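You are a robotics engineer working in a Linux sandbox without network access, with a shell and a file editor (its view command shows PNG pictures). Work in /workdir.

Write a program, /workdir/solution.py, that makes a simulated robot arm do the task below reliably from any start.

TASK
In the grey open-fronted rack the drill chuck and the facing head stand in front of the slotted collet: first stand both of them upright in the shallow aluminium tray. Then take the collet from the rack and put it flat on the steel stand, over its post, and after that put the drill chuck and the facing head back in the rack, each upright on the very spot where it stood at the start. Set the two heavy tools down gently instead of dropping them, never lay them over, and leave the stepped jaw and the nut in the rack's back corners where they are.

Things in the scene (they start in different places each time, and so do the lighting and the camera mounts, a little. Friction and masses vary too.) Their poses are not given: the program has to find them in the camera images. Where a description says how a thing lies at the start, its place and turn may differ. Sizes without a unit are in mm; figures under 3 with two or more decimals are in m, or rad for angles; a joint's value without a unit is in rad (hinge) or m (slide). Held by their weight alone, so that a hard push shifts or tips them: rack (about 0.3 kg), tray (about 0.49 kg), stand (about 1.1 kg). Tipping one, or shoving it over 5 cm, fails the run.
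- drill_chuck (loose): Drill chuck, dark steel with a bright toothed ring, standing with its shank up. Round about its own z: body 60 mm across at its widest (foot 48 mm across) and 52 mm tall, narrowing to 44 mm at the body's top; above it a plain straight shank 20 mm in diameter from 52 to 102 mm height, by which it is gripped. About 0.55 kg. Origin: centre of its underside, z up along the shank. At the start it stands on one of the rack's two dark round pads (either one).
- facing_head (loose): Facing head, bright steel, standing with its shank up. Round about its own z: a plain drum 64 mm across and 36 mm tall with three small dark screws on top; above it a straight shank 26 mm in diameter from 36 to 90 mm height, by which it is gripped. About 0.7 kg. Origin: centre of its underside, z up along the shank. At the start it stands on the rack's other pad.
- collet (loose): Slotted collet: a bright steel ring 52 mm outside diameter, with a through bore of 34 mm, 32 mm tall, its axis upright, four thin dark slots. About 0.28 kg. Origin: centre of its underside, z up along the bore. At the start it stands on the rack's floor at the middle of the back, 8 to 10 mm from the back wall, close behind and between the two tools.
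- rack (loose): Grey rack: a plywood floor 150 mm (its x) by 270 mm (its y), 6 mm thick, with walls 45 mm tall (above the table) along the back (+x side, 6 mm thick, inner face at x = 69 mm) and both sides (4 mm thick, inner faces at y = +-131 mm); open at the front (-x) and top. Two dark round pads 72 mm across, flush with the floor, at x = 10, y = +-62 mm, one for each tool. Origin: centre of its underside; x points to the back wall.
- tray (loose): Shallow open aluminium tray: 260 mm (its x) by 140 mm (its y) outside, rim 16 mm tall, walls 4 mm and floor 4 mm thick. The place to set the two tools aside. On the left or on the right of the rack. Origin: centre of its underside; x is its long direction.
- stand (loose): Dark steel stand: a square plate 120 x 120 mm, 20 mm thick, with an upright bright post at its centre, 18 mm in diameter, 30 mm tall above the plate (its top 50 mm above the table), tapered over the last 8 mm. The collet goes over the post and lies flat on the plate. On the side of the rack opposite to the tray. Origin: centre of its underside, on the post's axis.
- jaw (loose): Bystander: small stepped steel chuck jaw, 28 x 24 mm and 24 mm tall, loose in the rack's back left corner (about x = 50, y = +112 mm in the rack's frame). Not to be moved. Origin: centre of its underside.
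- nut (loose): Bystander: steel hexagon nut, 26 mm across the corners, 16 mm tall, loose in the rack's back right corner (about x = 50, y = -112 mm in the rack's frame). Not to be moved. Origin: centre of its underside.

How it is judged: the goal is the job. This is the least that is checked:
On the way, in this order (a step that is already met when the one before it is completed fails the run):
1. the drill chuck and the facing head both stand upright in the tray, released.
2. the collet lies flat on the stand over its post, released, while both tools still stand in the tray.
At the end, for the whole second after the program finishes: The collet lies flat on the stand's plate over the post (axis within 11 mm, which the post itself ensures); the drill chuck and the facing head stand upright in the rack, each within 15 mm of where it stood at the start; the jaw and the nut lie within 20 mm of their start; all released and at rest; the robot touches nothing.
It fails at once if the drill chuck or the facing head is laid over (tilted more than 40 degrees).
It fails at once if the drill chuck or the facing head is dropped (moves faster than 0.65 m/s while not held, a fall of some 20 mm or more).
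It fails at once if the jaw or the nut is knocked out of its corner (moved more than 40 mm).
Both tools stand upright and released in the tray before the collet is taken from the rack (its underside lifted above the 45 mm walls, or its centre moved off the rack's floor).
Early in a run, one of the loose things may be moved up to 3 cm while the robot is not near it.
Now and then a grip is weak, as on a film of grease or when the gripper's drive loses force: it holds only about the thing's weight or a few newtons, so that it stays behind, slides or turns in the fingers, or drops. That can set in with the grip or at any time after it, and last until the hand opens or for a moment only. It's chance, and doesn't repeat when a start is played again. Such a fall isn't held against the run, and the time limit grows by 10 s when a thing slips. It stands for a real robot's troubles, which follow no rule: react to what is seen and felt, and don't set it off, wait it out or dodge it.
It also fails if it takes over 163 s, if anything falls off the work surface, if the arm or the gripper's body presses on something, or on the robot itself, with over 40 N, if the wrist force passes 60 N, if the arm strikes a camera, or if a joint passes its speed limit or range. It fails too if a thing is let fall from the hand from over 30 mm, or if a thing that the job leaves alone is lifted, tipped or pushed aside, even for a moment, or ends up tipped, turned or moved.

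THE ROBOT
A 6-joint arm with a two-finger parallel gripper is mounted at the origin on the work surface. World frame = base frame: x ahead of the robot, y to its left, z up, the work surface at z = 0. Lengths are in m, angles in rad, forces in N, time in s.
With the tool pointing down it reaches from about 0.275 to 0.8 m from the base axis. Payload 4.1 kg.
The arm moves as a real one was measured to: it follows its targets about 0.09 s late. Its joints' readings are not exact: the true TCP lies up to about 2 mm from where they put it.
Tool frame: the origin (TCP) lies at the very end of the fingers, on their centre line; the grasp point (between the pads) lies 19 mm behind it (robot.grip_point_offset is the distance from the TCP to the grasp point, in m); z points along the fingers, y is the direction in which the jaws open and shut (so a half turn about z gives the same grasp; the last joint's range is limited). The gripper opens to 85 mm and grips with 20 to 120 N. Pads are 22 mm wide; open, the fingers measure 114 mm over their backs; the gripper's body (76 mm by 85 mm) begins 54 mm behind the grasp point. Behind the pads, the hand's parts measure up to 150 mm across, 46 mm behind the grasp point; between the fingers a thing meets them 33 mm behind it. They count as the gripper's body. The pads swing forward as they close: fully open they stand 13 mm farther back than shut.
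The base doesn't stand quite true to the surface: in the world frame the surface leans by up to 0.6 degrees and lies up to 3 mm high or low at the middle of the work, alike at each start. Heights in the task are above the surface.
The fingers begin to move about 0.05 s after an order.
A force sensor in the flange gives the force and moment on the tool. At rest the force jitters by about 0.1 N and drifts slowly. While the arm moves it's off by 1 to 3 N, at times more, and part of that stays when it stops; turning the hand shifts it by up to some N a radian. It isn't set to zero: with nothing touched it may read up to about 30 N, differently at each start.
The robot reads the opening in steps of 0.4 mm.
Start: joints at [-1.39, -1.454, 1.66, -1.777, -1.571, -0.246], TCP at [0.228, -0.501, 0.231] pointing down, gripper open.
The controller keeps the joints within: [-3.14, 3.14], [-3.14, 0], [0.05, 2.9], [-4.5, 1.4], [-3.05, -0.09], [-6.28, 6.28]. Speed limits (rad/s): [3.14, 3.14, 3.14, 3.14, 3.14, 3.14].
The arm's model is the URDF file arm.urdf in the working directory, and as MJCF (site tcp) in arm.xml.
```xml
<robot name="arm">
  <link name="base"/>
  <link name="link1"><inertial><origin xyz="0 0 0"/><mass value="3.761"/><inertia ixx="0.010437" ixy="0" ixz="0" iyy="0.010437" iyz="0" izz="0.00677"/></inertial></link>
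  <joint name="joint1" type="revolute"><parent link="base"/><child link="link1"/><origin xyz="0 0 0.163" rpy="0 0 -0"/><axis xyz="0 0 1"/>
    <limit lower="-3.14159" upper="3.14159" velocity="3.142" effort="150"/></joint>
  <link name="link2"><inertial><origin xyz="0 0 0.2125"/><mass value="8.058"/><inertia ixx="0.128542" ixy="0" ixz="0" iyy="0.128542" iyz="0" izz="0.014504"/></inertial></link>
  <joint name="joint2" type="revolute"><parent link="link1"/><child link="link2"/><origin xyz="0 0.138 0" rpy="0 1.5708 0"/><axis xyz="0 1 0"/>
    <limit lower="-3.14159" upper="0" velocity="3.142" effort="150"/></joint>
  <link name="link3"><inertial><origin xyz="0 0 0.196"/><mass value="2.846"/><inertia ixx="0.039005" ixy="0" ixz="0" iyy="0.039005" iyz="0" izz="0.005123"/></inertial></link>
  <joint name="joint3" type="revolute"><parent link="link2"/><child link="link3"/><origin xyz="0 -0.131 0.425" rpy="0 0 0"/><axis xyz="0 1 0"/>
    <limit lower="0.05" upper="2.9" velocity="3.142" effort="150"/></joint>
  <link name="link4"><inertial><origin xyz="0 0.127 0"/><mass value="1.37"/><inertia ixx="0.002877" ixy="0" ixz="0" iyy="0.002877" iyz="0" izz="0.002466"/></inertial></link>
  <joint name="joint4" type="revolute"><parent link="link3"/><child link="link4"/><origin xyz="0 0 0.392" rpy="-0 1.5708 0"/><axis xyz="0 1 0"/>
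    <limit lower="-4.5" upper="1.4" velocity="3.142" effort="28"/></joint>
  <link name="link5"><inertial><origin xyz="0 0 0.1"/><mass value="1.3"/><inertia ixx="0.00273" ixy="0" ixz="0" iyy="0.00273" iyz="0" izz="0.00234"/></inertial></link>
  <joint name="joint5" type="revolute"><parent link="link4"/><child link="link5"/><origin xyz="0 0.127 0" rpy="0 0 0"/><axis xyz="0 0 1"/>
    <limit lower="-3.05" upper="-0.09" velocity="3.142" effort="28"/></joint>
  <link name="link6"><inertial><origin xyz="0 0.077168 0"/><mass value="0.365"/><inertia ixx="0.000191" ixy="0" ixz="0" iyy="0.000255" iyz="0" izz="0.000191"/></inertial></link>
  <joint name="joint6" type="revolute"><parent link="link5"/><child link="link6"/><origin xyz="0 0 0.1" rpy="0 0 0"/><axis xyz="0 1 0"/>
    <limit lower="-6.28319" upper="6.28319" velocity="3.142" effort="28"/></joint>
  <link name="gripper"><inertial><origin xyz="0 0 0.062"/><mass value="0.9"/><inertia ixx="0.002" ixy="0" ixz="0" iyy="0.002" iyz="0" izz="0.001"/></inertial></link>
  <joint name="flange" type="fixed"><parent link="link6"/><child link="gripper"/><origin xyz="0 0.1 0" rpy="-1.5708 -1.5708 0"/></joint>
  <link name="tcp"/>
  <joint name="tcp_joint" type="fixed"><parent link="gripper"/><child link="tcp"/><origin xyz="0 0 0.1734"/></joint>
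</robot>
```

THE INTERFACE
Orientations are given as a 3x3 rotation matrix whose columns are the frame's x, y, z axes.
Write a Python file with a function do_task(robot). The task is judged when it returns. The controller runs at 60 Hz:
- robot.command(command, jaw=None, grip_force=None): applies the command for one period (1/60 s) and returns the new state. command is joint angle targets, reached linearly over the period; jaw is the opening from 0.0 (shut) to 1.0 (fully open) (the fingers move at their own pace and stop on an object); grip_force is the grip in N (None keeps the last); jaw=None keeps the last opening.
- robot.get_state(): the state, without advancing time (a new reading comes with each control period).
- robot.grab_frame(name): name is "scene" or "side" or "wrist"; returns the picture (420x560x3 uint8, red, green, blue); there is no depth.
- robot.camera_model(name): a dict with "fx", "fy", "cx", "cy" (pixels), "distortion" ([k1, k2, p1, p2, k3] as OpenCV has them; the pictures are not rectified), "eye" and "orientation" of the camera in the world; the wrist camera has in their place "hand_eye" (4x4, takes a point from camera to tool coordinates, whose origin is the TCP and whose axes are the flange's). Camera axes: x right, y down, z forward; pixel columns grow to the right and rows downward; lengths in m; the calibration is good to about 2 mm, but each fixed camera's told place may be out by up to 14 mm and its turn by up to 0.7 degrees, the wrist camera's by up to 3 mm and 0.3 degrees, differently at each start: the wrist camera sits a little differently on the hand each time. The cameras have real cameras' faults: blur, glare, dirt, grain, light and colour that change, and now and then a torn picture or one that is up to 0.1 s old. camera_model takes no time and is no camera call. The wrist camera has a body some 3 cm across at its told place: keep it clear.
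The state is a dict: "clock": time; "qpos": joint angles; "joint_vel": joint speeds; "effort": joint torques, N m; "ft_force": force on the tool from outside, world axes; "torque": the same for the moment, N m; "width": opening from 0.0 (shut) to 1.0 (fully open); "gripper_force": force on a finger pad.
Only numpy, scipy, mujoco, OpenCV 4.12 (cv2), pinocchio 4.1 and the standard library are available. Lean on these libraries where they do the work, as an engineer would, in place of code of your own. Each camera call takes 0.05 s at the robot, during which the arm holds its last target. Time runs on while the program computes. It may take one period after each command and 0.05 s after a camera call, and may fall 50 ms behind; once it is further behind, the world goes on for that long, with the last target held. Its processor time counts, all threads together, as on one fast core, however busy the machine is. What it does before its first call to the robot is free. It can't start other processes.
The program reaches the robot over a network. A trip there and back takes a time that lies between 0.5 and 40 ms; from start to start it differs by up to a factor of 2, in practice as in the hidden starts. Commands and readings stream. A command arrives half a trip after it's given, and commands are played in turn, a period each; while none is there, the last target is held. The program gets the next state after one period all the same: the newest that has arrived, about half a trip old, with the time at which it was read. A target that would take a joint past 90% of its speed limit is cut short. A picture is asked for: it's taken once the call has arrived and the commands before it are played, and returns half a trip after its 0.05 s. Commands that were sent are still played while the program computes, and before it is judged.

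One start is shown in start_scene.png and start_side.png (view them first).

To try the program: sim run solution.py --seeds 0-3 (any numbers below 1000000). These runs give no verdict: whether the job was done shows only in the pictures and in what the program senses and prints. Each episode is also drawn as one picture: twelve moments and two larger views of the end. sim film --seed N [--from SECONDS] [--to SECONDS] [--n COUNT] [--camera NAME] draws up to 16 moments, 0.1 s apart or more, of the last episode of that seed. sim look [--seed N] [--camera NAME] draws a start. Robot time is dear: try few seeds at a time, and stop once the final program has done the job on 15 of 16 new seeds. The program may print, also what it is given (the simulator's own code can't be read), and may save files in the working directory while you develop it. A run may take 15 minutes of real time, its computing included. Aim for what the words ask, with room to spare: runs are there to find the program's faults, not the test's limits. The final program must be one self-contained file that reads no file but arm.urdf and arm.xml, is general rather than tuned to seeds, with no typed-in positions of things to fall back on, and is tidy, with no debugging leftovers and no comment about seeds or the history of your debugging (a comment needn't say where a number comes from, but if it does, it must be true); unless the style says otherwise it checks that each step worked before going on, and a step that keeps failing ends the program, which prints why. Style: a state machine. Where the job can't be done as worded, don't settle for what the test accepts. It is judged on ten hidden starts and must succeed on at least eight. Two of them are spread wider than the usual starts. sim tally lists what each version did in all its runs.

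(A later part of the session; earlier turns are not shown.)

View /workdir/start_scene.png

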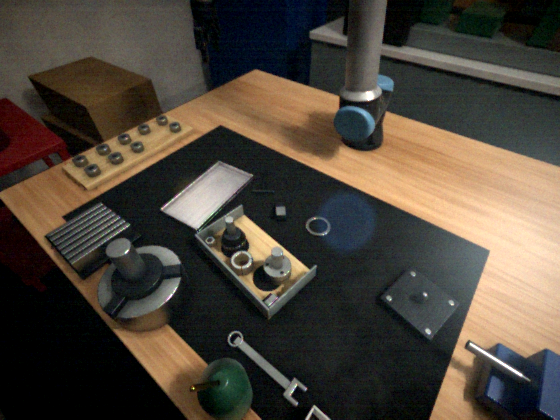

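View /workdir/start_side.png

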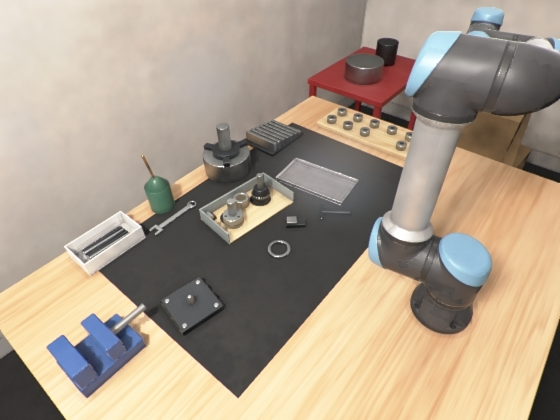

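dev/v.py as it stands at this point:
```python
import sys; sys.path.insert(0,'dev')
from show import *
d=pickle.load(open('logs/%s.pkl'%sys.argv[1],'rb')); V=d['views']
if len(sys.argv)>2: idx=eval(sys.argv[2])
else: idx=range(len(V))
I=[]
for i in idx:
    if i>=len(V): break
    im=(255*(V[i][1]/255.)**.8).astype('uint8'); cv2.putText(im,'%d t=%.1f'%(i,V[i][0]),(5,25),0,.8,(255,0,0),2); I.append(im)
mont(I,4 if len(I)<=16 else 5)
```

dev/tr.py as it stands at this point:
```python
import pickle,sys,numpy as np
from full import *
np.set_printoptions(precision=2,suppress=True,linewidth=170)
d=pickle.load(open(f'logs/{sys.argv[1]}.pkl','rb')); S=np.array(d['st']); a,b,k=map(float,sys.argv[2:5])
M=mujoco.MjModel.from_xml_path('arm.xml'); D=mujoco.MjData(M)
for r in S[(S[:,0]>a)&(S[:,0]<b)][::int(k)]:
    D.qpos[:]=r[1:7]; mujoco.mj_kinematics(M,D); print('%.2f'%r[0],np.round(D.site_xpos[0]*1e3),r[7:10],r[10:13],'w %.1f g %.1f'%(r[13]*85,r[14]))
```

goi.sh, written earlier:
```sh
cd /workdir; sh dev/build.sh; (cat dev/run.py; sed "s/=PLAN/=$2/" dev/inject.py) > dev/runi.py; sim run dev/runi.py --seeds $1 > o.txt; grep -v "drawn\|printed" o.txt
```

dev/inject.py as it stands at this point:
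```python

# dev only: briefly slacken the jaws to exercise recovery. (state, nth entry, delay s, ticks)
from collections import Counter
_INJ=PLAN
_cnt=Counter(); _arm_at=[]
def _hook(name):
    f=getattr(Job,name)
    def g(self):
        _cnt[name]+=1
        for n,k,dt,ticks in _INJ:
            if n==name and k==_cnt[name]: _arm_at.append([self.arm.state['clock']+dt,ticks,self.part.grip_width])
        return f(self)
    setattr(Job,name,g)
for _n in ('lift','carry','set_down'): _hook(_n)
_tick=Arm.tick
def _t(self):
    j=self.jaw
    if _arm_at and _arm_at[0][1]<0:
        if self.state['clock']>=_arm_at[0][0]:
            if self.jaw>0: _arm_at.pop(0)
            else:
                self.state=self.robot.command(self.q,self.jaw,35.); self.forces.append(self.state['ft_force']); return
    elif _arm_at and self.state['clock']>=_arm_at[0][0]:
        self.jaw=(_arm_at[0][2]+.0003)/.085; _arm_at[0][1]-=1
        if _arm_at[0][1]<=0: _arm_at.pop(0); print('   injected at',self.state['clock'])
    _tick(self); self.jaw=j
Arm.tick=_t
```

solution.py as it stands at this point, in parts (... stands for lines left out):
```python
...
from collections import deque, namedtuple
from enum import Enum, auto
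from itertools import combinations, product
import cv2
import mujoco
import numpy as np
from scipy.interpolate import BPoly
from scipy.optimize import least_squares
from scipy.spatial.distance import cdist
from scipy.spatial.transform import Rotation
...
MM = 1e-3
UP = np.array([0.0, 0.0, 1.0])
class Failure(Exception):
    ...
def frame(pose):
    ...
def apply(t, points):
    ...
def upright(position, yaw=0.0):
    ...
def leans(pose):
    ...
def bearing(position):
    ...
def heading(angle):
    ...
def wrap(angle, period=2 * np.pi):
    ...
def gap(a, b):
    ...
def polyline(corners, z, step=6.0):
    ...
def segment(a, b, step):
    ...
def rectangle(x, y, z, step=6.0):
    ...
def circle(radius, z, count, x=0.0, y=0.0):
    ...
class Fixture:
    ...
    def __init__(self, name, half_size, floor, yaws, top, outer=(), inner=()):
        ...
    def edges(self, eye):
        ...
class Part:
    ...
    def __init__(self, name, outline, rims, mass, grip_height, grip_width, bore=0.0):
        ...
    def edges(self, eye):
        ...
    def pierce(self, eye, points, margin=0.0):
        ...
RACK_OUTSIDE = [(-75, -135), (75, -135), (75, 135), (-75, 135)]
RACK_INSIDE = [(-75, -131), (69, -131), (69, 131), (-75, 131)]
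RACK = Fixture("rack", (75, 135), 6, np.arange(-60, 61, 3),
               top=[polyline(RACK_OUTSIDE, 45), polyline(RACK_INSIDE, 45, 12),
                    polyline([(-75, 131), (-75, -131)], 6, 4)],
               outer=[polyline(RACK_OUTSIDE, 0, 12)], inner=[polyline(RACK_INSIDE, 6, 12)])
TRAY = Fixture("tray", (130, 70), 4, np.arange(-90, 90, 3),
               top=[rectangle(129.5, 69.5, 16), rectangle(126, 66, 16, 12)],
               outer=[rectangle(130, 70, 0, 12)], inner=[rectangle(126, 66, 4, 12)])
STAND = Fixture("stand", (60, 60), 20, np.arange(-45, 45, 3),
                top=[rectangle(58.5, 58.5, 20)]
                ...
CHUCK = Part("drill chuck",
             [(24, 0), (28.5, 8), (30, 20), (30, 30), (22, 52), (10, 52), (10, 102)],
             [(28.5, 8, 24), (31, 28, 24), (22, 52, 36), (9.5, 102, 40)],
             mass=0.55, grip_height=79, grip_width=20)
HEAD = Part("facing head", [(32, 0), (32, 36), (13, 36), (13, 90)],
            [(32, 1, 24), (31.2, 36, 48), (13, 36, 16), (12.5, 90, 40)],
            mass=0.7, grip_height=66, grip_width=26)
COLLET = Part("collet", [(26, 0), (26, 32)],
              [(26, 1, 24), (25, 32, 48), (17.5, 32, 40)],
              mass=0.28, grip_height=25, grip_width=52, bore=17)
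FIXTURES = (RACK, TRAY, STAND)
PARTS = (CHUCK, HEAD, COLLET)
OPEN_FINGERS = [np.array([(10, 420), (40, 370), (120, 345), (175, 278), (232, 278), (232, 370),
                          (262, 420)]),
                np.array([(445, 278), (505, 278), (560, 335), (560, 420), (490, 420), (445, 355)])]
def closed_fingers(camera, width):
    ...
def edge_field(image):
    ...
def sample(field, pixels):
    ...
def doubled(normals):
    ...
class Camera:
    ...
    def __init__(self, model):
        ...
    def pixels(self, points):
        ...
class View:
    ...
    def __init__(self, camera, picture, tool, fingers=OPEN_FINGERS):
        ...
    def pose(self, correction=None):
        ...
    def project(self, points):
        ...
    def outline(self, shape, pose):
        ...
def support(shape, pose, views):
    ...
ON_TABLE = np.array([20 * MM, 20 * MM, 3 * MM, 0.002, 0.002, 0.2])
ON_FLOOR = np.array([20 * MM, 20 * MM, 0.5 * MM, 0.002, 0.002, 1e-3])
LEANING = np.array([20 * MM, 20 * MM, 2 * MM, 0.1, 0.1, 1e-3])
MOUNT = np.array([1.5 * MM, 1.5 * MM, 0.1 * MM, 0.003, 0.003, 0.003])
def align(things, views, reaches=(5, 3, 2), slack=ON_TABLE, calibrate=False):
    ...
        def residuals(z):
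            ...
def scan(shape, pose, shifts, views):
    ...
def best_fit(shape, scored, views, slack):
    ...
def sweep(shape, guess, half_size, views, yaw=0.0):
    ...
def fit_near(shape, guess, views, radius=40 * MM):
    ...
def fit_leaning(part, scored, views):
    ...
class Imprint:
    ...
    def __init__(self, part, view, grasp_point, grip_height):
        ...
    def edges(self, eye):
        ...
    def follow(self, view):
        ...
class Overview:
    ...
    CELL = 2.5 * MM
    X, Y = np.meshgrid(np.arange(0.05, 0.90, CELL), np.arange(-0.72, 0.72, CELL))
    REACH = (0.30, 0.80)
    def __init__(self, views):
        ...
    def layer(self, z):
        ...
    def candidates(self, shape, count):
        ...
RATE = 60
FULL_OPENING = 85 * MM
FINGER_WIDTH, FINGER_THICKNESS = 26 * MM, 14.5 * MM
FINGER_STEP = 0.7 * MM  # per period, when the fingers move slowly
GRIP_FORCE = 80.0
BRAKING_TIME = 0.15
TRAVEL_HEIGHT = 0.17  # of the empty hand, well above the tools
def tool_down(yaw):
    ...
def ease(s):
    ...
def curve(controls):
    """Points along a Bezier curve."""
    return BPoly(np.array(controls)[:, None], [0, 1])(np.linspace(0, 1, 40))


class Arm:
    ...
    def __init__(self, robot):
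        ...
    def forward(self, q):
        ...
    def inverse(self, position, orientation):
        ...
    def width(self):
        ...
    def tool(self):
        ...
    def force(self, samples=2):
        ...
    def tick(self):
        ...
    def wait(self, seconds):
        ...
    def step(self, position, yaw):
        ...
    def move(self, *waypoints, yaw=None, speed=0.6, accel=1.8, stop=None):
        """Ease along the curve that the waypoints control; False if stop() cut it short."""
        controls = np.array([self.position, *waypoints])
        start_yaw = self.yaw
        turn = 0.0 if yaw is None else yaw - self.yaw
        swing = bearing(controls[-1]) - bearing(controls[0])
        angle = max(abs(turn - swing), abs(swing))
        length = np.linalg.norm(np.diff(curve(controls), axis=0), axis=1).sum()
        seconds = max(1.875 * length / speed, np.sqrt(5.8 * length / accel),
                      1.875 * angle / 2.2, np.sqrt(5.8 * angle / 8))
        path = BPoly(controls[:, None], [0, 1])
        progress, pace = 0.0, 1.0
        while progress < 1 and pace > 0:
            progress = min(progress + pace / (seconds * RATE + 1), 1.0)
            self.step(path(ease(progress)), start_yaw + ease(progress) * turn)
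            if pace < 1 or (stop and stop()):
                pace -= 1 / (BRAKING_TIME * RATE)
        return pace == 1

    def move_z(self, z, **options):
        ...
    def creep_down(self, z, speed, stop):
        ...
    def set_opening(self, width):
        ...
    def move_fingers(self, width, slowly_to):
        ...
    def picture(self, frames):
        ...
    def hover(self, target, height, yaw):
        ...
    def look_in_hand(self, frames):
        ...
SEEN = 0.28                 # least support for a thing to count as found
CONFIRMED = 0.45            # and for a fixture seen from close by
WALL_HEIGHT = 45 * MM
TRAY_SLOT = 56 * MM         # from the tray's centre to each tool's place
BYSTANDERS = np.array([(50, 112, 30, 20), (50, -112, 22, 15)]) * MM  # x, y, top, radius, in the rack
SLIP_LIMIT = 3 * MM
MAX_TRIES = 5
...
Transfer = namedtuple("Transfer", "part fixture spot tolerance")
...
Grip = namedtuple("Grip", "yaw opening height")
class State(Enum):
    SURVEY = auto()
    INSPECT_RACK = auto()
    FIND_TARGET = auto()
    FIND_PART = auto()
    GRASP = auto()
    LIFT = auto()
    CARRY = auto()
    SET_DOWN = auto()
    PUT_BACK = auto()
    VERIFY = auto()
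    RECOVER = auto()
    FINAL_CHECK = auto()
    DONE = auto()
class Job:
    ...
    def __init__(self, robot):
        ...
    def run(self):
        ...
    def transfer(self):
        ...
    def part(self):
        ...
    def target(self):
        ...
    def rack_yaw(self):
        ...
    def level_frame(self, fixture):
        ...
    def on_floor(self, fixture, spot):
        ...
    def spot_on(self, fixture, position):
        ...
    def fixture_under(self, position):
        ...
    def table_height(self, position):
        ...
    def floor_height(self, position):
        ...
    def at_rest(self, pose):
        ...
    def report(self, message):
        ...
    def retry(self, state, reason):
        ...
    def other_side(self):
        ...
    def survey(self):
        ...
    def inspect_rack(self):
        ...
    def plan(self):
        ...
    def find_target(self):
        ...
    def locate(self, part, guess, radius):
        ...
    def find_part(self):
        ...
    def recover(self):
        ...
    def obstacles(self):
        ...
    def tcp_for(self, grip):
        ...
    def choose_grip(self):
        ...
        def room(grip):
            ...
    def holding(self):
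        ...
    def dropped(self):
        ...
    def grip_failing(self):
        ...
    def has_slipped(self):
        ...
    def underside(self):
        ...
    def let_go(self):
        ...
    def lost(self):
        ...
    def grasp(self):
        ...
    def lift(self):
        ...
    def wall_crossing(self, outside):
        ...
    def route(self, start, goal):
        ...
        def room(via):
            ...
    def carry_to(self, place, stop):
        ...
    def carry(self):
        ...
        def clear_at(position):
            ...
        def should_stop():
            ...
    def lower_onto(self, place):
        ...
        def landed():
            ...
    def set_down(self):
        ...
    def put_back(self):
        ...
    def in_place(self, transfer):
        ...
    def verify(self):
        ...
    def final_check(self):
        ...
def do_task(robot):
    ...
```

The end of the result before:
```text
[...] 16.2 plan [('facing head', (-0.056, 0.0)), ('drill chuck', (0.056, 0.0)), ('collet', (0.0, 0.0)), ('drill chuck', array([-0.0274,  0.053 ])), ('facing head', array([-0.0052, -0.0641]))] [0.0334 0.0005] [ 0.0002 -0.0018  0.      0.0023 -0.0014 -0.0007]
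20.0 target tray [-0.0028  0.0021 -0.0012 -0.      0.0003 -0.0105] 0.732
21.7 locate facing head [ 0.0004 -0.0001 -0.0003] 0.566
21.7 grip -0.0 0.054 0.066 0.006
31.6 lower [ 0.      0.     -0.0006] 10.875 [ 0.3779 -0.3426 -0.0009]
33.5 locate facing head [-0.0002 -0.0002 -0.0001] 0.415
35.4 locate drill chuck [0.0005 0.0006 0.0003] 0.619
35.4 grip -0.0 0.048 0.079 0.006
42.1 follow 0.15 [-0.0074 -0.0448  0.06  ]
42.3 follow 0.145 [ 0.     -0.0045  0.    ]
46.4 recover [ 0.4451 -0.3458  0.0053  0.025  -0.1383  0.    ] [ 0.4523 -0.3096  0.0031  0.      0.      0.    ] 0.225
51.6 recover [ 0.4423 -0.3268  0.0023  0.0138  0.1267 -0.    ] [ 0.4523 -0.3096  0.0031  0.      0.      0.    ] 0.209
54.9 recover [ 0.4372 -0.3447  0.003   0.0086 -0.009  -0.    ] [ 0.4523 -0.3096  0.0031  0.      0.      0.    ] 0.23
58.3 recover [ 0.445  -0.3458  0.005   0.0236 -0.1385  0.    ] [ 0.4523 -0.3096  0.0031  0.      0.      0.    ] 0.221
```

```bash
cd /workdir; python3 dev/v.py 54996 'range(len(V)-12,len(V))'; python3 dev/tr.py 54996 41.4 42.8 4; python3 dev/tr.py 54996 26.5 29 12
```

View /workdir/dev/m.png

```text
41.42 [ 532. -187.  133.] [ 0.05  3.24 -1.68] [ 0.22 -0.15  0.07] w 18.3 g 78.2
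41.48 [ 526. -201.  133.] [ 0.36  3.54 -0.84] [ 0.23 -0.16  0.07] w 18.3 g 78.2
41.55 [ 519. -214.  133.] [-0.14  4.27 -0.88] [ 0.25 -0.14  0.08] w 18.3 g 78.2
41.62 [ 511. -227.  133.] [-0.83  3.26 -1.44] [ 0.21 -0.12  0.07] w 18.3 g 78.2
41.68 [ 503. -240.  133.] [ 1.22  3.36 -1.83] [ 0.23 -0.13  0.06] w 18.3 g 78.1
41.75 [ 494. -253.  133.] [1.1  2.29 3.07] [ 0.17 -0.13  0.03] w 20.2 g 0.0
41.82 [ 485. -266.  133.] [-0.71  3.57  3.42] [ 0.23 -0.07  0.08] w 20.2 g 0.0
41.88 [ 476. -278.  133.] [-0.6  2.3  2.8] [ 0.19 -0.06  0.07] w 20.2 g 0.0
41.95 [ 468. -289.  133.] [-0.12  2.68  3.87] [0.07 0.05 0.08] w 20.2 g 0.0
42.27 [ 461. -298.  133.] [0.26 3.89 3.45] [ 0.23 -0.09  0.07] w 20.2 g 0.0
42.33 [ 461. -298.  133.] [0.22 3.74 3.22] [ 0.23 -0.08  0.07] w 20.2 g 0.0
42.40 [ 461. -299.  133.] [0.58 4.09 3.3 ] [ 0.27 -0.12  0.06] w 20.2 g 0.0
42.47 [ 460. -300.  133.] [1.24 3.67 3.02] [ 0.29 -0.19  0.05] w 17.9 g 0.0
42.53 [ 457. -303.  133.] [1.66 3.72 2.93] [ 0.27 -0.15  0.04] w 8.2 g 0.0
42.60 [ 454. -308.  133.] [1.16 3.77 3.51] [ 0.18 -0.08  0.05] w 0.4 g 0.0
42.67 [ 451. -311.  133.] [-0.18  2.56  3.79] [ 0.11 -0.03  0.05] w 0.0 g 0.0
42.73 [ 450. -312.  133.] [0.05 3.66 3.5 ] [ 0.19 -0.06  0.07] w 0.8 g 0.0
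26.52 [ 583. -116.  120.] [ 0.11  3.56 -6.61] [ 0.21 -0.07  0.07] w 24.1 g 78.9
26.72 [ 582. -116.  120.] [ 0.43  4.54 -6.14] [ 0.29 -0.14  0.07] w 24.1 g 78.9
26.92 [ 580. -121.  120.] [ 1.55  4.08 -5.39] [ 0.33 -0.2   0.05] w 24.1 g 78.9
27.12 [ 573. -133.  120.] [ 0.33  4.85 -4.33] [ 0.32 -0.14  0.08] w 24.1 g 78.9
27.32 [ 563. -151.  120.] [-0.22  5.03 -5.38] [ 0.29 -0.16  0.09] w 24.1 g 78.9
27.52 [ 547. -173.  120.] [ 1.27  4.35 -4.58] [ 0.28 -0.23  0.07] w 24.1 g 78.9
27.72 [ 521. -200.  120.] [ 0.59  5.29 -5.18] [ 0.32 -0.26  0.08] w 24.1 g 78.9
27.92 [ 479. -234.  120.] [ 0.86  4.26 -4.68] [ 0.27 -0.26  0.05] w 24.1 g 78.9
28.12 [ 425. -275.  120.] [ 0.41  4.43 -7.69] [ 0.21 -0.09  0.07] w 24.1 g 78.9
28.32 [ 372. -314.  120.] [ 0.23  4.28 -3.83] [0.05 0.05 0.04] w 24.1 g 78.9
28.52 [ 336. -340.  120.] [-1.33  2.59 -4.82] [0.05 0.15 0.07] w 24.1 g 78.9
28.72 [ 323. -350.  120.] [ 0.19  2.83 -5.11] [0.13 0.02 0.07] w 24.1 g 78.9
28.98 [ 322. -350.  118.] [ 0.36  3.1  -5.09] [ 0.19 -0.1   0.06] w 24.1 g 78.9
```

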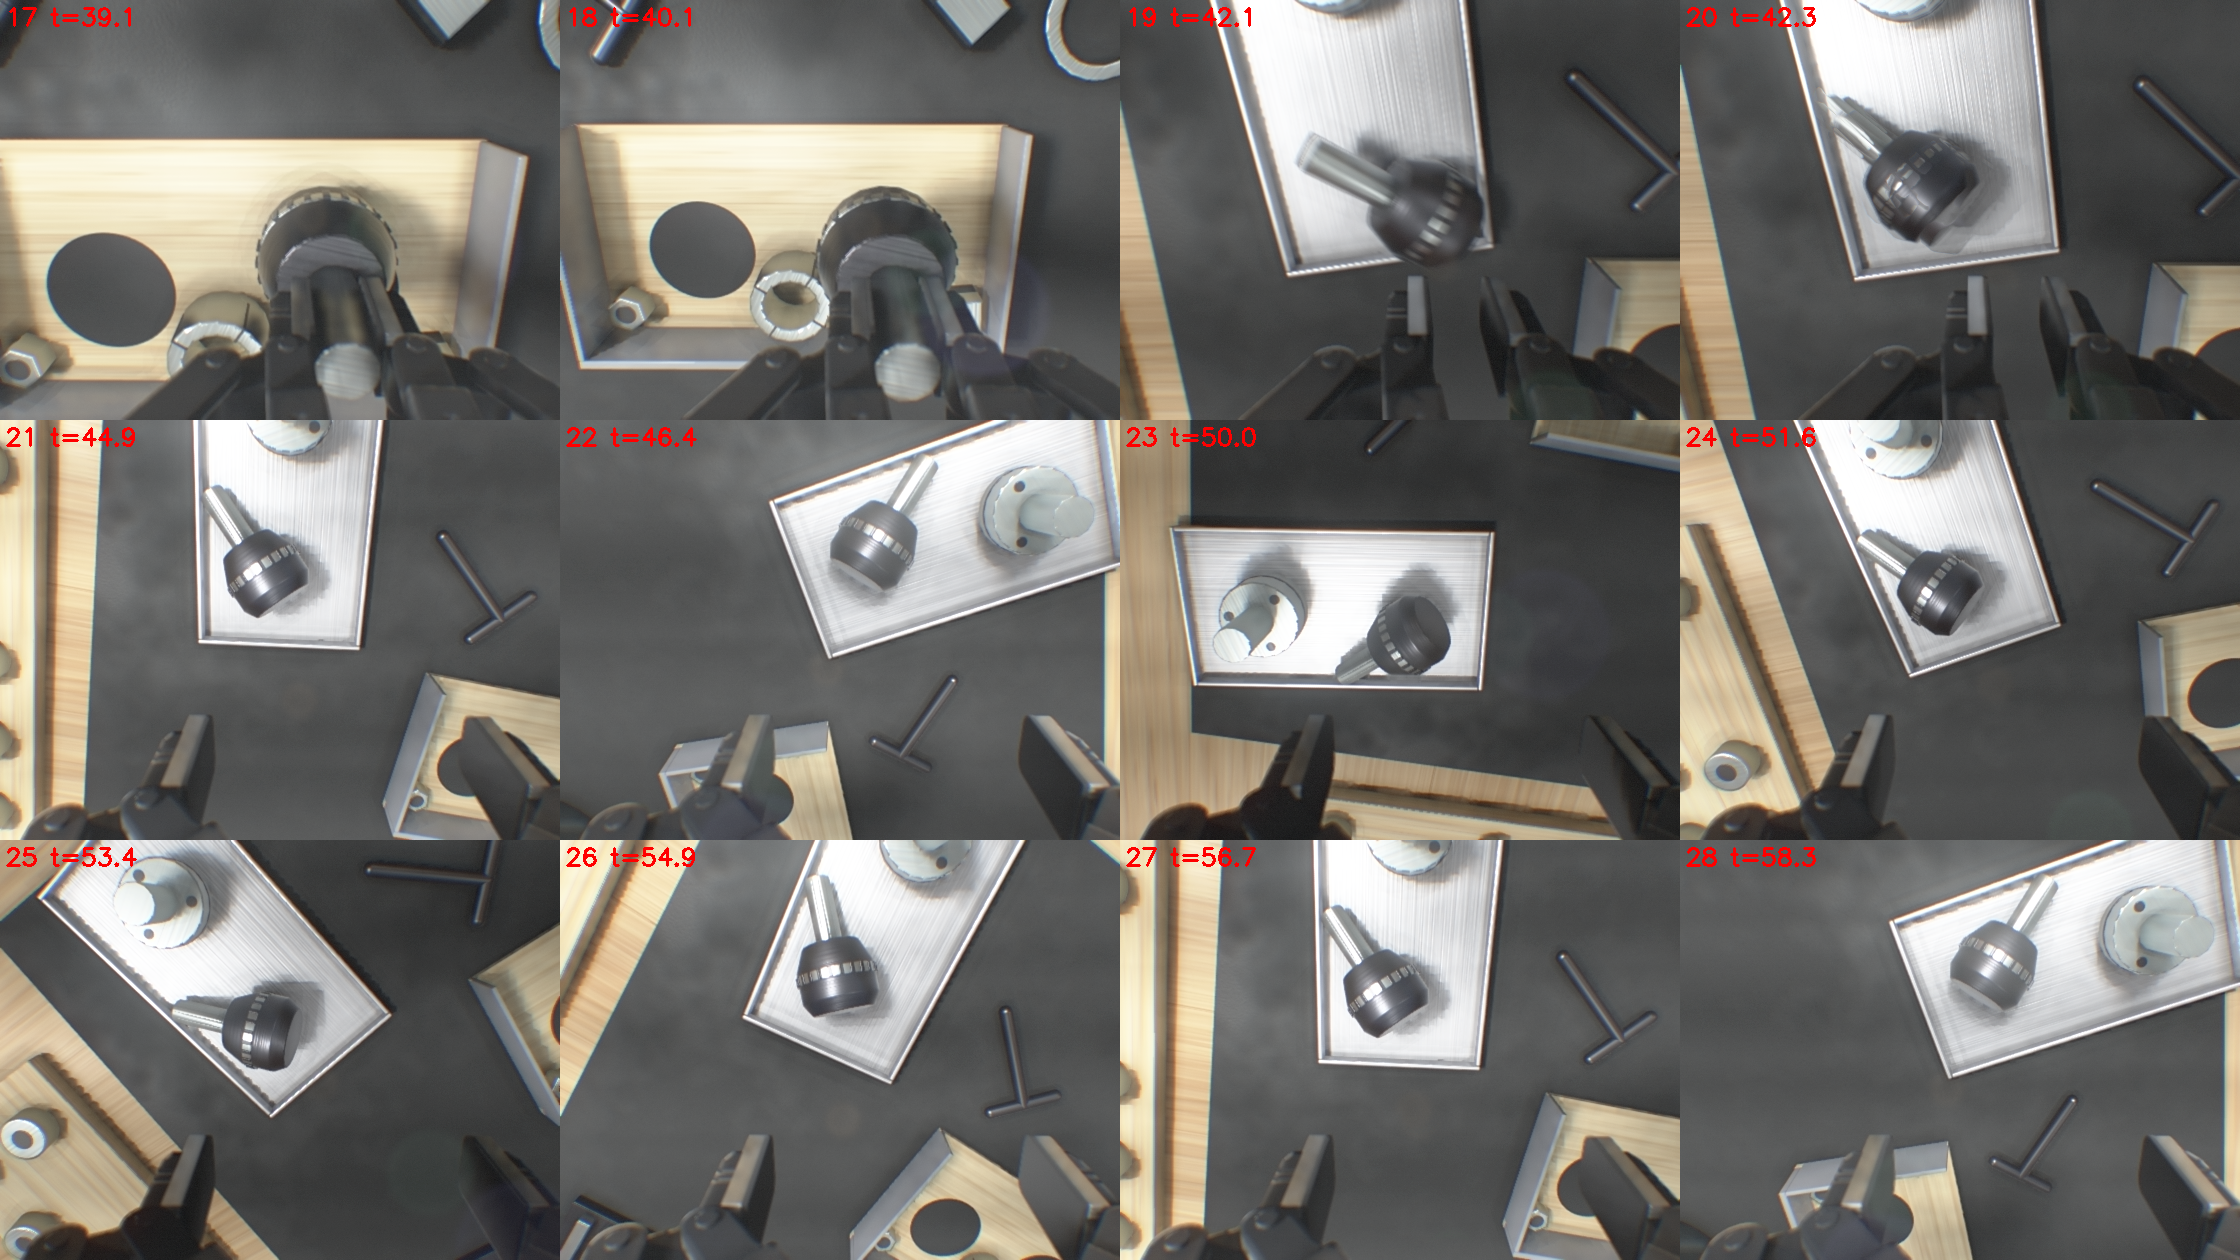

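```bash
cd /workdir; python3 - <<'E'
s=open('dev/arm.py').read()
s=s.replace('''        length = np.linalg.norm(np.diff(curve(controls), axis=0), axis=1).sum()
''','''        points = curve(controls)
        along = np.r_[0, np.linalg.norm(np.diff(points, axis=0), axis=1).cumsum()]
        length = along[-1]
''').replace("        path = BPoly(controls[:, None], [0, 1])\n","").replace('''            self.step(path(ease(progress)), start_yaw + ease(progress) * turn)
''','''            share = ease(progress)
            self.step(np.array([np.interp(share * length, along, axis) for axis in points.T]),
                      start_yaw + share * turn)
''').replace("np.linspace(0, 1, 40)","np.linspace(0, 1, 200)")
open('dev/arm.py','w').write(s)
s=open('dev/inject.py').read()
s=s.replace("self.state=self.robot.command(self.q,self.jaw,35.); self.forces.append(self.state['ft_force']); return","_tick(self); self.state=dict(self.state,gripper_force=40.); return")
open('dev/inject.py','w').write(s)
E
sh dev/goi.sh 17 "[('carry',1,0.2,-1),('carry',3,1.0,-1),('carry',5,0.75,-1)]"; awk 'length>100{print FILENAME":"FNR": "length}' solution.py; sed -n '/^# -* arm/,$p' solution.py
```

```text
seed 17: ran (135.09 s, 6.45 s of it while the program computed)
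  peaks (forces smoothed over 0.04 s; joint_speed as a share of its limit): {'wrist_N': 10.5, 'joint_speed': 0.68}
    [ 27.3 s] the grip on the drill chuck falters
    [ 44.0 s] the drill chuck is in its place on the tray, 0.6 mm off
    [ 52.1 s] the grip on the facing head falters
    [ 68.5 s] the facing head is in its place on the tray, 0.5 mm off
    [ 77.2 s] the grip on the collet is slipping
    [ 85.2 s] the grip on the collet falters
    [100.8 s] the collet is in its place on the stand, 0.5 mm off
    [116.7 s] the facing head is in its place on the rack, 0.2 mm off
    [130.9 s] the drill chuck is in its place on the rack, 0.7 mm off
    [133.7 s] done
    LOG 56256
1 run
solution.py:190: 103
solution.py:441: 109
solution.py:579: 106
solution.py:612: 101
solution.py:621: 101
# ---------------------------------------------------------------- arm

RATE = 60
FULL_OPENING = 85 * MM
FINGER_WIDTH, FINGER_THICKNESS = 26 * MM, 14.5 * MM
FINGER_STEP = 0.7 * MM  # per period, when the fingers move slowly
GRIP_FORCE = 80.0
BRAKING_TIME = 0.15
TRAVEL_HEIGHT = 0.17  # of the empty hand, well above the tools


def tool_down(yaw):
    """Fingers down, the camera on the near side looking out along the yaw."""
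    c, s = np.cos(yaw), np.sin(yaw)
    return np.array([[-c, -s, 0.0], [-s, c, 0.0], [0.0, 0.0, -1.0]])


def ease(s):
    return s ** 3 * (10 - 15 * s + 6 * s * s)


def curve(controls):
    """Points along a Bezier curve."""
    return BPoly(np.array(controls)[:, None], [0, 1])(np.linspace(0, 1, 200))


class Arm:
    """Moves the downward-pointing hand, and reads its sensors."""

    def __init__(self, robot):
        self.robot = robot
        self.model = mujoco.MjModel.from_xml_path("arm.xml")
        self.data = mujoco.MjData(self.model)
        self.camera = Camera(robot.camera_model("wrist"))
        self.state = robot.get_state()
        self.q = np.array(self.state["qpos"])
        self.forces = deque([self.state["ft_force"]], maxlen=RATE)
        self.jaw = 1.0
        tool = self.forward(self.q)
        self.position, self.velocity = tool[:3, 3], np.zeros(3)
        self.yaw = bearing(-tool[:, 0]) % (2 * np.pi)

    def forward(self, q):
        self.data.qpos[:] = q
        mujoco.mj_kinematics(self.model, self.data)
        t = np.eye(4)
        t[:3, :3], t[:3, 3] = self.data.site_xmat[0].reshape(3, 3), self.data.site_xpos[0]
        return t

    def inverse(self, position, orientation):
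        q, jacobian = self.q.copy(), np.zeros((6, 6))
        for _ in range(20):
            t = self.forward(q)
            error = np.r_[position - t[:3, 3], cv2.Rodrigues(orientation @ t[:3, :3].T)[0].ravel()]
            if np.abs(error).max() < 1e-5:
                return q
            mujoco.mj_comPos(self.model, self.data)
            mujoco.mj_jacSite(self.model, self.data, jacobian[:3], jacobian[3:], 0)
            q += np.linalg.solve(jacobian, error)
        raise Failure(f"cannot reach {np.round(position, 3)}")

    @property
    def width(self):
        return self.state["width"] * FULL_OPENING

    @property
    def tool(self):
        return self.forward(self.state["qpos"])

    def force(self, samples=2):
        return np.mean(list(self.forces)[-samples:], axis=0)

    def tick(self):
        self.state = self.robot.command(self.q, self.jaw, GRIP_FORCE)
        self.forces.append(self.state["ft_force"])

    def wait(self, seconds):
        for _ in range(round(seconds * RATE)):
            self.tick()

    def step(self, position, yaw):
        self.q = self.inverse(position, tool_down(yaw))
        self.velocity = (position - self.position) * RATE
        self.position, self.yaw = np.array(position), yaw
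        self.tick()

    def move(self, *waypoints, yaw=None, speed=0.6, accel=1.8, stop=None):
        """Ease along the curve that the waypoints control; False if stop() cut it short."""
        controls = np.array([self.position, *waypoints])
        start_yaw = self.yaw
        turn = 0.0 if yaw is None else yaw - self.yaw
        swing = bearing(controls[-1]) - bearing(controls[0])
        angle = max(abs(turn - swing), abs(swing))
        points = curve(controls)
        along = np.r_[0, np.linalg.norm(np.diff(points, axis=0), axis=1).cumsum()]
        length = along[-1]
        seconds = max(1.875 * length / speed, np.sqrt(5.8 * length / accel),
                      1.875 * angle / 2.2, np.sqrt(5.8 * angle / 8))
        progress, pace = 0.0, 1.0
        while progress < 1 and pace > 0:
            progress = min(progress + pace / (seconds * RATE + 1), 1.0)
            share = ease(progress)
            self.step(np.array([np.interp(share * length, along, axis) for axis in points.T]),
                      start_yaw + share * turn)
            if pace < 1 or (stop and stop()):
                pace -= 1 / (BRAKING_TIME * RATE)
        return pace == 1

    def move_z(self, z, **options):
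        return self.move([*self.position[:2], z], **options)

    def creep_down(self, z, speed, stop):
        """Descend at a steady speed; if stop() cuts it short, back off the lag and return False."""
        while self.position[2] > z + 1e-6:
            self.step(self.position - UP * min(speed / RATE, self.position[2] - z), self.yaw)
            if stop():
                self.step([*self.position[:2], self.tool[2, 3]], self.yaw)
                return False
        return True

    def set_opening(self, width):
        self.jaw = min(width / FULL_OPENING, 1.0)

    def move_fingers(self, width, slowly_to):
        """Open or close, slowly at first so as not to jolt the part, and wait for the fingers."""
        for opening in np.linspace(self.width, slowly_to, int(abs(slowly_to - self.width) / FINGER_STEP)):
            self.set_opening(opening)
            self.tick()
        self.set_opening(width)
        self.wait(0.1)
        for _ in range(20):
            before = self.width
            self.wait(0.1)
            if abs(self.width - before) < 0.5 * MM:
                return

    def picture(self, frames):
        """The median of some wrist pictures, which rids them of grain and torn frames."""
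        pictures = [self.robot.grab_frame("wrist") for _ in range(frames)]
        self.tick()
        return np.median(pictures, axis=0)

    def hover(self, target, height, yaw):
        """Look at a target from above it, with the fingers opened out of the way."""
        if self.position[2] < TRAVEL_HEIGHT - MM:
            self.move_z(TRAVEL_HEIGHT, speed=0.4)
        self.set_opening(FULL_OPENING)
        goal = np.array([target[0], target[1], height])
        middle = (self.position + goal) / 2
        bulge = (gap(self.position, (0, 0)) + gap(goal, (0, 0))) - 2 * gap(middle, (0, 0))
        self.move(middle + bulge * heading(bearing(middle)), goal, yaw=yaw)
        self.wait(0.3)
        return View(self.camera, self.picture(3), self.tool)

    def look_in_hand(self, frames):
        """A view in the hand's own frame: origin at the TCP, z up, y along the jaws' travel."""
        tool = np.eye(4)
        tool[:3, :3] = tool_down(0.0)
        return View(self.camera, self.picture(frames), tool, closed_fingers(self.camera, self.width))


# ---------------------------------------------------------------- the job

SEEN = 0.28                 # least support for a thing to count as found
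CONFIRMED = 0.45            # and for a fixture seen from close by
WALL_HEIGHT = 45 * MM
TRAY_SLOT = 56 * MM         # from the tray's centre to each tool's place
BYSTANDERS = np.array([(50, 112, 30, 20), (50, -112, 22, 15)]) * MM  # x, y, top, radius, in the rack
SLIP_LIMIT = 3 * MM
MAX_TRIES = 5

# Put a part on a fixture, at a spot in the fixture's frame, to within a tolerance.
Transfer = namedtuple("Transfer", "part fixture spot tolerance")
# The hand's turn, its opening before it closes, and the grasp point's height on the part.
Grip = namedtuple("Grip", "yaw opening height")


class State(Enum):
    SURVEY = auto()
    INSPECT_RACK = auto()
    FIND_TARGET = auto()
    FIND_PART = auto()
    GRASP = auto()
    LIFT = auto()
    CARRY = auto()
    SET_DOWN = auto()
    PUT_BACK = auto()
    VERIFY = auto()
    RECOVER = auto()
    FINAL_CHECK = auto()
    DONE = auto()


class Job:
    """The state machine: each state is a method that returns the next state."""

    def __init__(self, robot):
        self.arm = Arm(robot)
        self.grasp_point = robot.grip_point_offset * UP
        self.poses = {}         # of the fixtures and parts, in the world
        self.transfers = deque()
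        self.setbacks, self.last_setback = 0, None  # in the present transfer
        self.redone = set()     # parts that the final check sent back
        self.target_known = set()
        self.end_state = []
        self.grip = None
        self.imprint = None     # of the held part
        self.hanging = None     # its pose in the hand when it was last looked at
        self.unloaded = 0.0     # the upward force read just before it was gripped

    def run(self):
        state = State.SURVEY
        while state is not State.DONE:
            if self.setbacks >= MAX_TRIES and state is not State.PUT_BACK:
                raise Failure(f"{self.last_setback}; gave up after {MAX_TRIES} tries at this step")
            state = getattr(self, state.name.lower())()

    # ---- what is known

    @property
    def transfer(self):
        return self.transfers[0]

    @property
    def part(self):
        return self.transfer.part

    @property
    def target(self):
        return self.on_floor(self.transfer.fixture, self.transfer.spot)

    @property
    def rack_yaw(self):
        return self.poses[RACK][5]

    def level_frame(self, fixture):
        return frame(upright(self.poses[fixture][:3], self.poses[fixture][5]))

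    def on_floor(self, fixture, spot):
        return apply(self.level_frame(fixture), np.array([spot[0], spot[1], fixture.floor]))

    def spot_on(self, fixture, position):
        return apply(np.linalg.inv(self.level_frame(fixture)), position[:3])[:2]

    def fixture_under(self, position):
        return next((f for f in FIXTURES
                     if (np.abs(self.spot_on(f, position)) < f.half_size).all()), None)

    def table_height(self, position):
        weights = [1 / (gap(self.poses[f], position) + 0.01) ** 2 for f in FIXTURES]
        return np.average([self.poses[f][2] for f in FIXTURES], weights=weights)

    def floor_height(self, position):
        fixture = self.fixture_under(position)
        return self.poses[fixture][2] + fixture.floor if fixture else self.table_height(position)

    def at_rest(self, pose):
        """A part's pose stood on the floor under it, unless it leans on something."""
        return pose if leans(pose) else upright((*pose[:2], self.floor_height(pose)))

    def report(self, message):
        print(f"[{self.arm.state['clock']:5.1f} s] {message}")

    def retry(self, state, reason):
        """Note a setback and go on in another state."""
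        self.report(reason)
        self.setbacks, self.last_setback = self.setbacks + 1, reason
        return state

    def other_side(self):
        """A turn of the hand that gives a fresh view on each new try."""
        return (0.0, 0.8, -0.8)[self.setbacks % 3]

    # ---- finding things

    def survey(self):
        """Sweep the camera over the bench and find the rack, the tray and the stand."""
        reach, height = 0.50 + 0.08 * self.other_side(), 0.34
        views = [self.arm.hover(reach * heading(b), height, b) for b in (-0.78, -0.27, 0.27, 0.78)]
        overview = Overview(views)
        fits = [[best_fit(f, [(0, pose)], views, ON_TABLE) for pose in overview.candidates(f, 5)]
                for f in FIXTURES]
        layouts = [(rack, tray, stand) for rack, tray, stand in product(*fits)
                   if min(gap(rack[0], tray[0]), gap(rack[0], stand[0])) > 0.17
                   and (tray[0][1] - rack[0][1]) * (stand[0][1] - rack[0][1]) < 0]
        layout = max(layouts, key=lambda fits: sum(score for _, score in fits), default=None)
        if layout is None or min(score for _, score in layout) < SEEN:
            return self.retry(State.SURVEY, "cannot make out the rack, the tray and the stand")
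        self.poses.update((f, pose) for f, (pose, _) in zip(FIXTURES, layout)
                          if f not in self.target_known)
        return State.INSPECT_RACK if self.grip is None else State.FIND_TARGET

    def inspect_rack(self):
        """View the rack from three sides: find its parts, true the camera, plan the transfers."""
        views = [self.arm.hover(self.poses[RACK], height, self.rack_yaw + turn)
                 for turn, height in ((1.3, 0.24), (0.0, 0.21), (-1.3, 0.24))]
        self.poses[RACK], score = fit_near(RACK, self.poses[RACK], views)
        self.poses[RACK], = align([(RACK, self.poses[RACK])], views, calibrate=True)
        middle = upright(self.on_floor(RACK, (0, 0)))
        fits = {part: best_fit(part, sweep(part, middle, RACK.half_size - 20 * MM, views,
                                           self.rack_yaw), views, ON_FLOOR) for part in PARTS}
        if score < SEEN:
            return self.retry(State.SURVEY, "the rack is not where it seemed to be")
        apart = all(gap(fits[a][0], fits[b][0]) > 0.8 * (a.radius + b.radius)
                    for a, b in combinations(PARTS, 2))
        if not apart or min(fit[1] for fit in fits.values()) < SEEN:
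            return self.retry(State.INSPECT_RACK, "cannot make out the parts in the rack")
        things = [(RACK, self.poses[RACK])] + [(part, fits[part][0]) for part in PARTS]
        self.poses.update(zip((RACK, *PARTS), align(things, views, calibrate=True)))
        for part in PARTS:
            self.poses[part] = upright(self.on_floor(RACK, self.spot_on(RACK, self.poses[part])))
        self.plan()
        return State.FIND_TARGET

    def plan(self):
        """The tool nearer the tray goes first and returns last, so neither passes the other."""
        near, far = sorted((CHUCK, HEAD), key=lambda tool: gap(self.poses[tool], self.poses[TRAY]))
        crossing = self.wall_crossing(self.poses[TRAY])
        slots = sorted(((-TRAY_SLOT, 0.0), (TRAY_SLOT, 0.0)),
                       key=lambda slot: -gap(self.on_floor(TRAY, slot), crossing))
        self.transfers = deque([
            Transfer(near, TRAY, slots[0], 20 * MM),
            Transfer(far, TRAY, slots[1], 20 * MM),
            Transfer(COLLET, STAND, (0.0, 0.0), 11 * MM),
            Transfer(far, RACK, self.spot_on(RACK, self.poses[far]), 6 * MM),
            Transfer(near, RACK, self.spot_on(RACK, self.poses[near]), 6 * MM)])
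        self.end_state = list(self.transfers)[2:]

    def find_target(self):
        """Take a close look at the fixture that the part goes to, as it may have been moved."""
        fixture = self.transfer.fixture
        if fixture not in self.target_known:
            pose = self.poses[fixture]
            view = self.arm.hover(pose, 0.19 if fixture is STAND else 0.24,
                                  self.rack_yaw + self.other_side())
            pose, score = fit_near(fixture, pose, [view])
            if score < CONFIRMED:
                return self.retry(State.SURVEY if self.setbacks % 2 else State.FIND_TARGET,
                                  f"cannot see the {fixture.name} clearly")
            self.poses[fixture] = pose
            self.target_known.add(fixture)
        return State.FIND_PART

    def locate(self, part, guess, radius):
        """Look for a standing part near a guess, from a second side if need be."""
        views = []
        for turn in (0.0, 0.9):
            yaw = self.rack_yaw + turn
            views.append(self.arm.hover(guess[:3] + 25 * MM * heading(yaw), 0.18, yaw))
            pose, score = fit_near(part, guess, views, radius)
            if score > SEEN:
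                self.poses[part] = self.at_rest(pose)
                return views[0]
        return None

    def find_part(self):
        view = self.locate(self.part, self.poses[self.part], 36 * MM)
        if view is None:
            return self.retry(State.RECOVER, f"the {self.part.name} is not where it was")
        if self.part is COLLET and self.fixture_under(self.poses[COLLET]) is RACK:
            pose, score = fit_near(RACK, self.poses[RACK], [view])
            if score > CONFIRMED:
                self.target_known.add(RACK)
                if gap(pose, self.poses[RACK]) > 3 * MM:
                    self.poses[RACK] = pose
        return State.GRASP

    def recover(self):
        """Search widely for a part that was lost; it may have come to lean on something."""
        part, guess = self.part, self.poses[self.part]
        self.target_known.clear()
        views = [self.arm.hover(guess, 0.22, self.rack_yaw + turn + self.other_side())
                 for turn in (-0.6, 0.6)]
        floors = {round(self.floor_height(guess[:3] + 0.08 * heading(a)), 2) for a in range(6)}
        scored = [item for z in floors | {round(self.floor_height(guess), 2)}
                  for item in sweep(part, upright((*guess[:2], z)), (0.13, 0.13), views)
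                  if all(gap(item[1], self.poses[p]) > p.radius for p in PARTS if p is not part)]
        pose, score = fit_leaning(part, scored, views)
        if score < SEEN:
            return self.retry(State.RECOVER, f"cannot find the {part.name} standing anywhere near")
        self.poses[part] = self.at_rest(pose)
        return State.VERIFY if self.in_place(self.transfer) else State.FIND_TARGET

    # ---- handling a part

    def obstacles(self):
        """Rows of (x, y, top, radius) for what stands around."""
        rows = [(*self.poses[p][:2], self.poses[p][2] + z, r)
                for p in PARTS if p is not self.part for r, z in p.outline]
        rows += [(*apply(self.level_frame(RACK), row[:3]), row[3]) for row in BYSTANDERS]
        rows += [(*self.poses[STAND][:2], self.poses[STAND][2] + 50 * MM, 9 * MM)]
        for fixture in FIXTURES:
            rows += [(*p, 0.0) for p in apply(self.level_frame(fixture), fixture.points)]
        return np.array(rows)

    def tcp_for(self, grip):
        return apply(frame(self.poses[self.part]), grip.height * UP) - self.grasp_point

    def choose_grip(self):
        """A grip whose fingers touch nothing else as they close: wide, low and square if it can be.

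        A leaning part is best gripped along its lean, so that the pads set it upright."""
        part, rows, best_yaw = self.part, self.obstacles(), self.rack_yaw
        if leans(self.poses[part]):
            best_yaw += wrap(bearing(frame(self.poses[part])[:, 2]) + np.pi / 2 - best_yaw, np.pi)

        def room(grip):
            tcp = self.tcp_for(grip)
            high = rows[rows[:, 2] > tcp[2]]
            local = np.abs(apply(np.linalg.inv(frame(upright(tcp, grip.yaw))), high[:, :3]))
            outside = local[:, :2] - (FINGER_WIDTH / 2, grip.opening / 2 + FINGER_THICKNESS)
            spare = np.linalg.norm(np.maximum(outside, 0), axis=1) - high[:, 3]
            return np.min(spare, initial=6 * MM)

        grip = max((Grip(wrap(best_yaw + np.radians(turn), np.pi), part.grip_width + extra * MM,
                         part.grip_height + higher * MM)
                    for higher, extra, turn in product((0, 10), (28, 18, 10),
                                                       sorted(range(-90, 90, 10), key=abs))),
                   key=room)
        if room(grip) < 1 * MM:
            raise Failure(f"there is no room for the fingers around the {part.name}")
        return grip

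    def holding(self):
        return abs(self.arm.width - self.part.grip_width) < 6 * MM

    def dropped(self):
        return not self.holding()

    def grip_failing(self):
        return self.arm.state["gripper_force"] < 0.8 * GRIP_FORCE or self.dropped()

    def has_slipped(self):
        """Look how the part hangs in the hand; a change has to show in a second look too."""
        for frames in (1, 3):
            pose = self.imprint.follow(self.arm.look_in_hand(frames))
            if pose is not None and np.linalg.norm(pose[:3] - self.hanging[:3]) < SLIP_LIMIT:
                return False
        if pose is None:
            return self.unloaded - self.arm.force(5)[2] < self.part.weight / 2
        self.hanging = pose
        return True

    def underside(self):
        """Where the held part's underside is, in the world."""
        return apply(frame(upright(self.arm.position, self.arm.yaw)), self.hanging[:3])

    def let_go(self):
        self.arm.move_fingers(self.grip.opening, slowly_to=self.part.grip_width + 4 * MM)

    def lost(self):
        self.poses[self.part] = self.at_rest(upright(self.arm.tool[:3, 3]))
        self.let_go()
        return self.retry(State.RECOVER, f"the {self.part.name} slipped out of the fingers")

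    def grasp(self):
        arm, part = self.arm, self.part
        grip = self.grip = self.choose_grip()
        tcp = self.tcp_for(grip)
        arm.set_opening(grip.opening)
        above = tcp + (part.height - grip.height + 28 * MM) * UP
        arm.move(above + 20 * MM * UP, above, yaw=grip.yaw)
        arm.wait(0.1)
        level = arm.force(5)[2]
        if not arm.creep_down(tcp[2], 40 * MM, lambda: arm.force()[2] - level > 6):
            return self.retry(State.FIND_PART, f"touched something on the way to the {part.name}")
        arm.wait(0.15)
        self.unloaded = arm.force(5)[2]
        arm.move_fingers(0.0, slowly_to=part.grip_width - 4 * MM)
        if self.dropped() or arm.width > part.grip_width:
            self.let_go()
            return self.retry(State.RECOVER, f"the fingers did not close on the {part.name} alone")
        self.imprint = Imprint(part, arm.look_in_hand(3), self.grasp_point, grip.height)
        self.hanging = self.imprint.pose
        return State.LIFT

    def lift(self):
        """Raise the part a little, then to carrying height, checking that it comes along.

        It is carried low, but with room over the walls to slide halfway out of the fingers."""
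        arm, part = self.arm, self.part
        overlap = part.height + self.hanging[2]
        carrying = self.table_height(arm.position) + WALL_HEIGHT + 5 * MM + overlap / 2
        for z in (arm.position[2] + 10 * MM, carrying - self.hanging[2]):
            firm = arm.move_z(z, speed=0.15, accel=0.5, stop=self.grip_failing)
            arm.wait(0.1)
            if not firm or self.grip_failing() or self.has_slipped():
                return self.retry(State.PUT_BACK, f"the grip on the {part.name} is slipping")
            if self.unloaded - arm.force(5)[2] > 1.5 * part.weight + 3:
                return self.retry(State.PUT_BACK, f"the {part.name} is caught on something")
        return State.CARRY

    def wall_crossing(self, outside):
        """Where to cross the rack's side wall: near its front, away from the jaw and the nut."""
        return self.on_floor(RACK, (-40 * MM, np.sign(self.spot_on(RACK, outside)[1]) * 0.135))

    def route(self, start, goal):
        """Level control points from start to goal that keep the part off the standing tools."""
        ends = [self.fixture_under(p) is RACK for p in (start, goal)]
        vias = [(start + goal) / 2]
        if ends[0] != ends[1]:
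            vias.insert(0, self.wall_crossing(goal if ends[0] else start))
        vias += [(start + goal) / 2 + 0.15 * heading(a) for a in np.arange(8) * np.pi / 4]
        others = [self.poses[tool][:2] for tool in (CHUCK, HEAD) if tool is not self.part]

        def room(via):
            return min(cdist(curve([start, via, via, goal])[:, :2], others).min(),
                       self.part.radius + HEAD.radius + 15 * MM)

        via = max(vias, key=room)
        return [np.array([p[0], p[1], self.arm.position[2]]) for p in (via, via, goal)]

    def carry_to(self, place, stop):
        goal = place - (self.underside() - self.arm.position)
        return self.arm.move(*self.route(self.arm.position, goal), speed=0.3, accel=0.7, stop=stop)

    def carry(self):
        """Take the part over its place. If the grip falters, stop where a fall does no harm."""
        arm, height, rows = self.arm, self.underside()[2], self.obstacles()

        def clear_at(position):
            spare = cdist(rows[:, :2], [position[:2]])[:, 0] - rows[:, 3]
            return spare.min() > self.part.radius + 5 * MM

        def should_stop():
            return self.dropped() or (self.grip_failing()
                                      and clear_at(arm.position + arm.velocity * BRAKING_TIME / 2))

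        if not self.carry_to(self.target, should_stop) and self.holding():
            if self.fixture_under(arm.position) in (RACK, TRAY) and clear_at(arm.position):
                self.poses[self.part] = self.at_rest(upright(arm.position))
                return self.retry(State.PUT_BACK, f"the grip on the {self.part.name} falters")
            self.report(f"the grip on the {self.part.name} falters, with nowhere to set it down")
            if self.has_slipped() and self.holding():
                arm.move_z(arm.position[2] + height - self.underside()[2], speed=0.1, accel=0.4)
            if self.holding():
                self.carry_to(self.target, self.dropped)
        return State.SET_DOWN if self.holding() else self.lost()

    def lower_onto(self, place):
        """Lower the part by feel; returns how far above the place its underside stopped."""
        arm = self.arm
        if self.has_slipped():
            arm.move(arm.position + (place - self.underside()) * (1, 1, 0), speed=0.1, accel=0.7)
        level = arm.force(8)[2]

        def landed():
            return arm.force()[2] - level > self.part.weight + 2.5 or self.dropped()

        arm.creep_down(place[2] - self.hanging[2] + 7 * MM, 35 * MM, landed)
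        if self.holding():
            arm.creep_down(place[2] - self.imprint.pose[2] - 9 * MM, 12 * MM, landed)
        arm.wait(0.15)
        if self.holding():
            self.has_slipped()
        return self.underside()[2] - place[2]

    def set_down(self):
        arm, carrying = self.arm, self.underside()[2]
        height = self.lower_onto(self.target)
        if self.dropped():
            return self.lost()
        if height > 10 * MM:
            arm.move_z(arm.position[2] + carrying - self.underside()[2], speed=0.15, accel=0.5)
            self.carry_to(self.poses[self.part][:3], self.dropped)
            self.target_known.clear()
            return self.retry(State.PUT_BACK, f"the {self.part.name} met something above its place")
        if self.hanging is self.imprint.pose and self.transfer.fixture is not RACK:
            self.poses[self.transfer.fixture][2] += height
        self.let_go()
        self.poses[self.part] = upright(self.target)
        return State.VERIFY

    def put_back(self):
        """Stand the part where it was picked up, to begin the transfer again."""
        if self.holding():
            self.lower_onto(self.poses[self.part][:3])
        if self.dropped():
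            return self.lost()
        self.let_go()
        return State.FIND_TARGET

    # ---- checking

    def in_place(self, transfer):
        pose, target = self.poses[transfer.part], self.on_floor(transfer.fixture, transfer.spot)
        return gap(pose, target) < transfer.tolerance and not leans(pose)

    def verify(self):
        part, fixture = self.transfer[:2]
        if self.locate(part, self.poses[part], 20 * MM) is None:
            return self.retry(State.RECOVER, f"the {part.name} is not standing where it was put")
        if not self.in_place(self.transfer):
            return self.retry(State.FIND_TARGET, f"the {part.name} stands off its place")
        self.report(f"the {part.name} is in its place on the {fixture.name}, "
                    f"{gap(self.poses[part], self.target) / MM:.1f} mm off")
        self.transfers.popleft()
        self.setbacks = 0
        return State.FIND_TARGET if self.transfers else State.FINAL_CHECK

    def final_check(self):
        """Look everything over once more, and redo what has been disturbed."""
        for transfer in self.end_state[-2::-1]:
            part = transfer.part
            if self.locate(part, self.poses[part], 20 * MM) is None or not self.in_place(transfer):
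                if part in self.redone:
                    raise Failure(f"the {part.name} does not stay in its place")
                self.redone.add(part)
                self.transfers.append(transfer)
                return self.retry(State.FIND_TARGET, f"the {part.name} has left its place")
        return State.DONE


def do_task(robot):
    job = Job(robot)
    try:
        job.run()
        job.report("done")
    except Failure as failure:
        job.report(f"stopped: {failure}")
```

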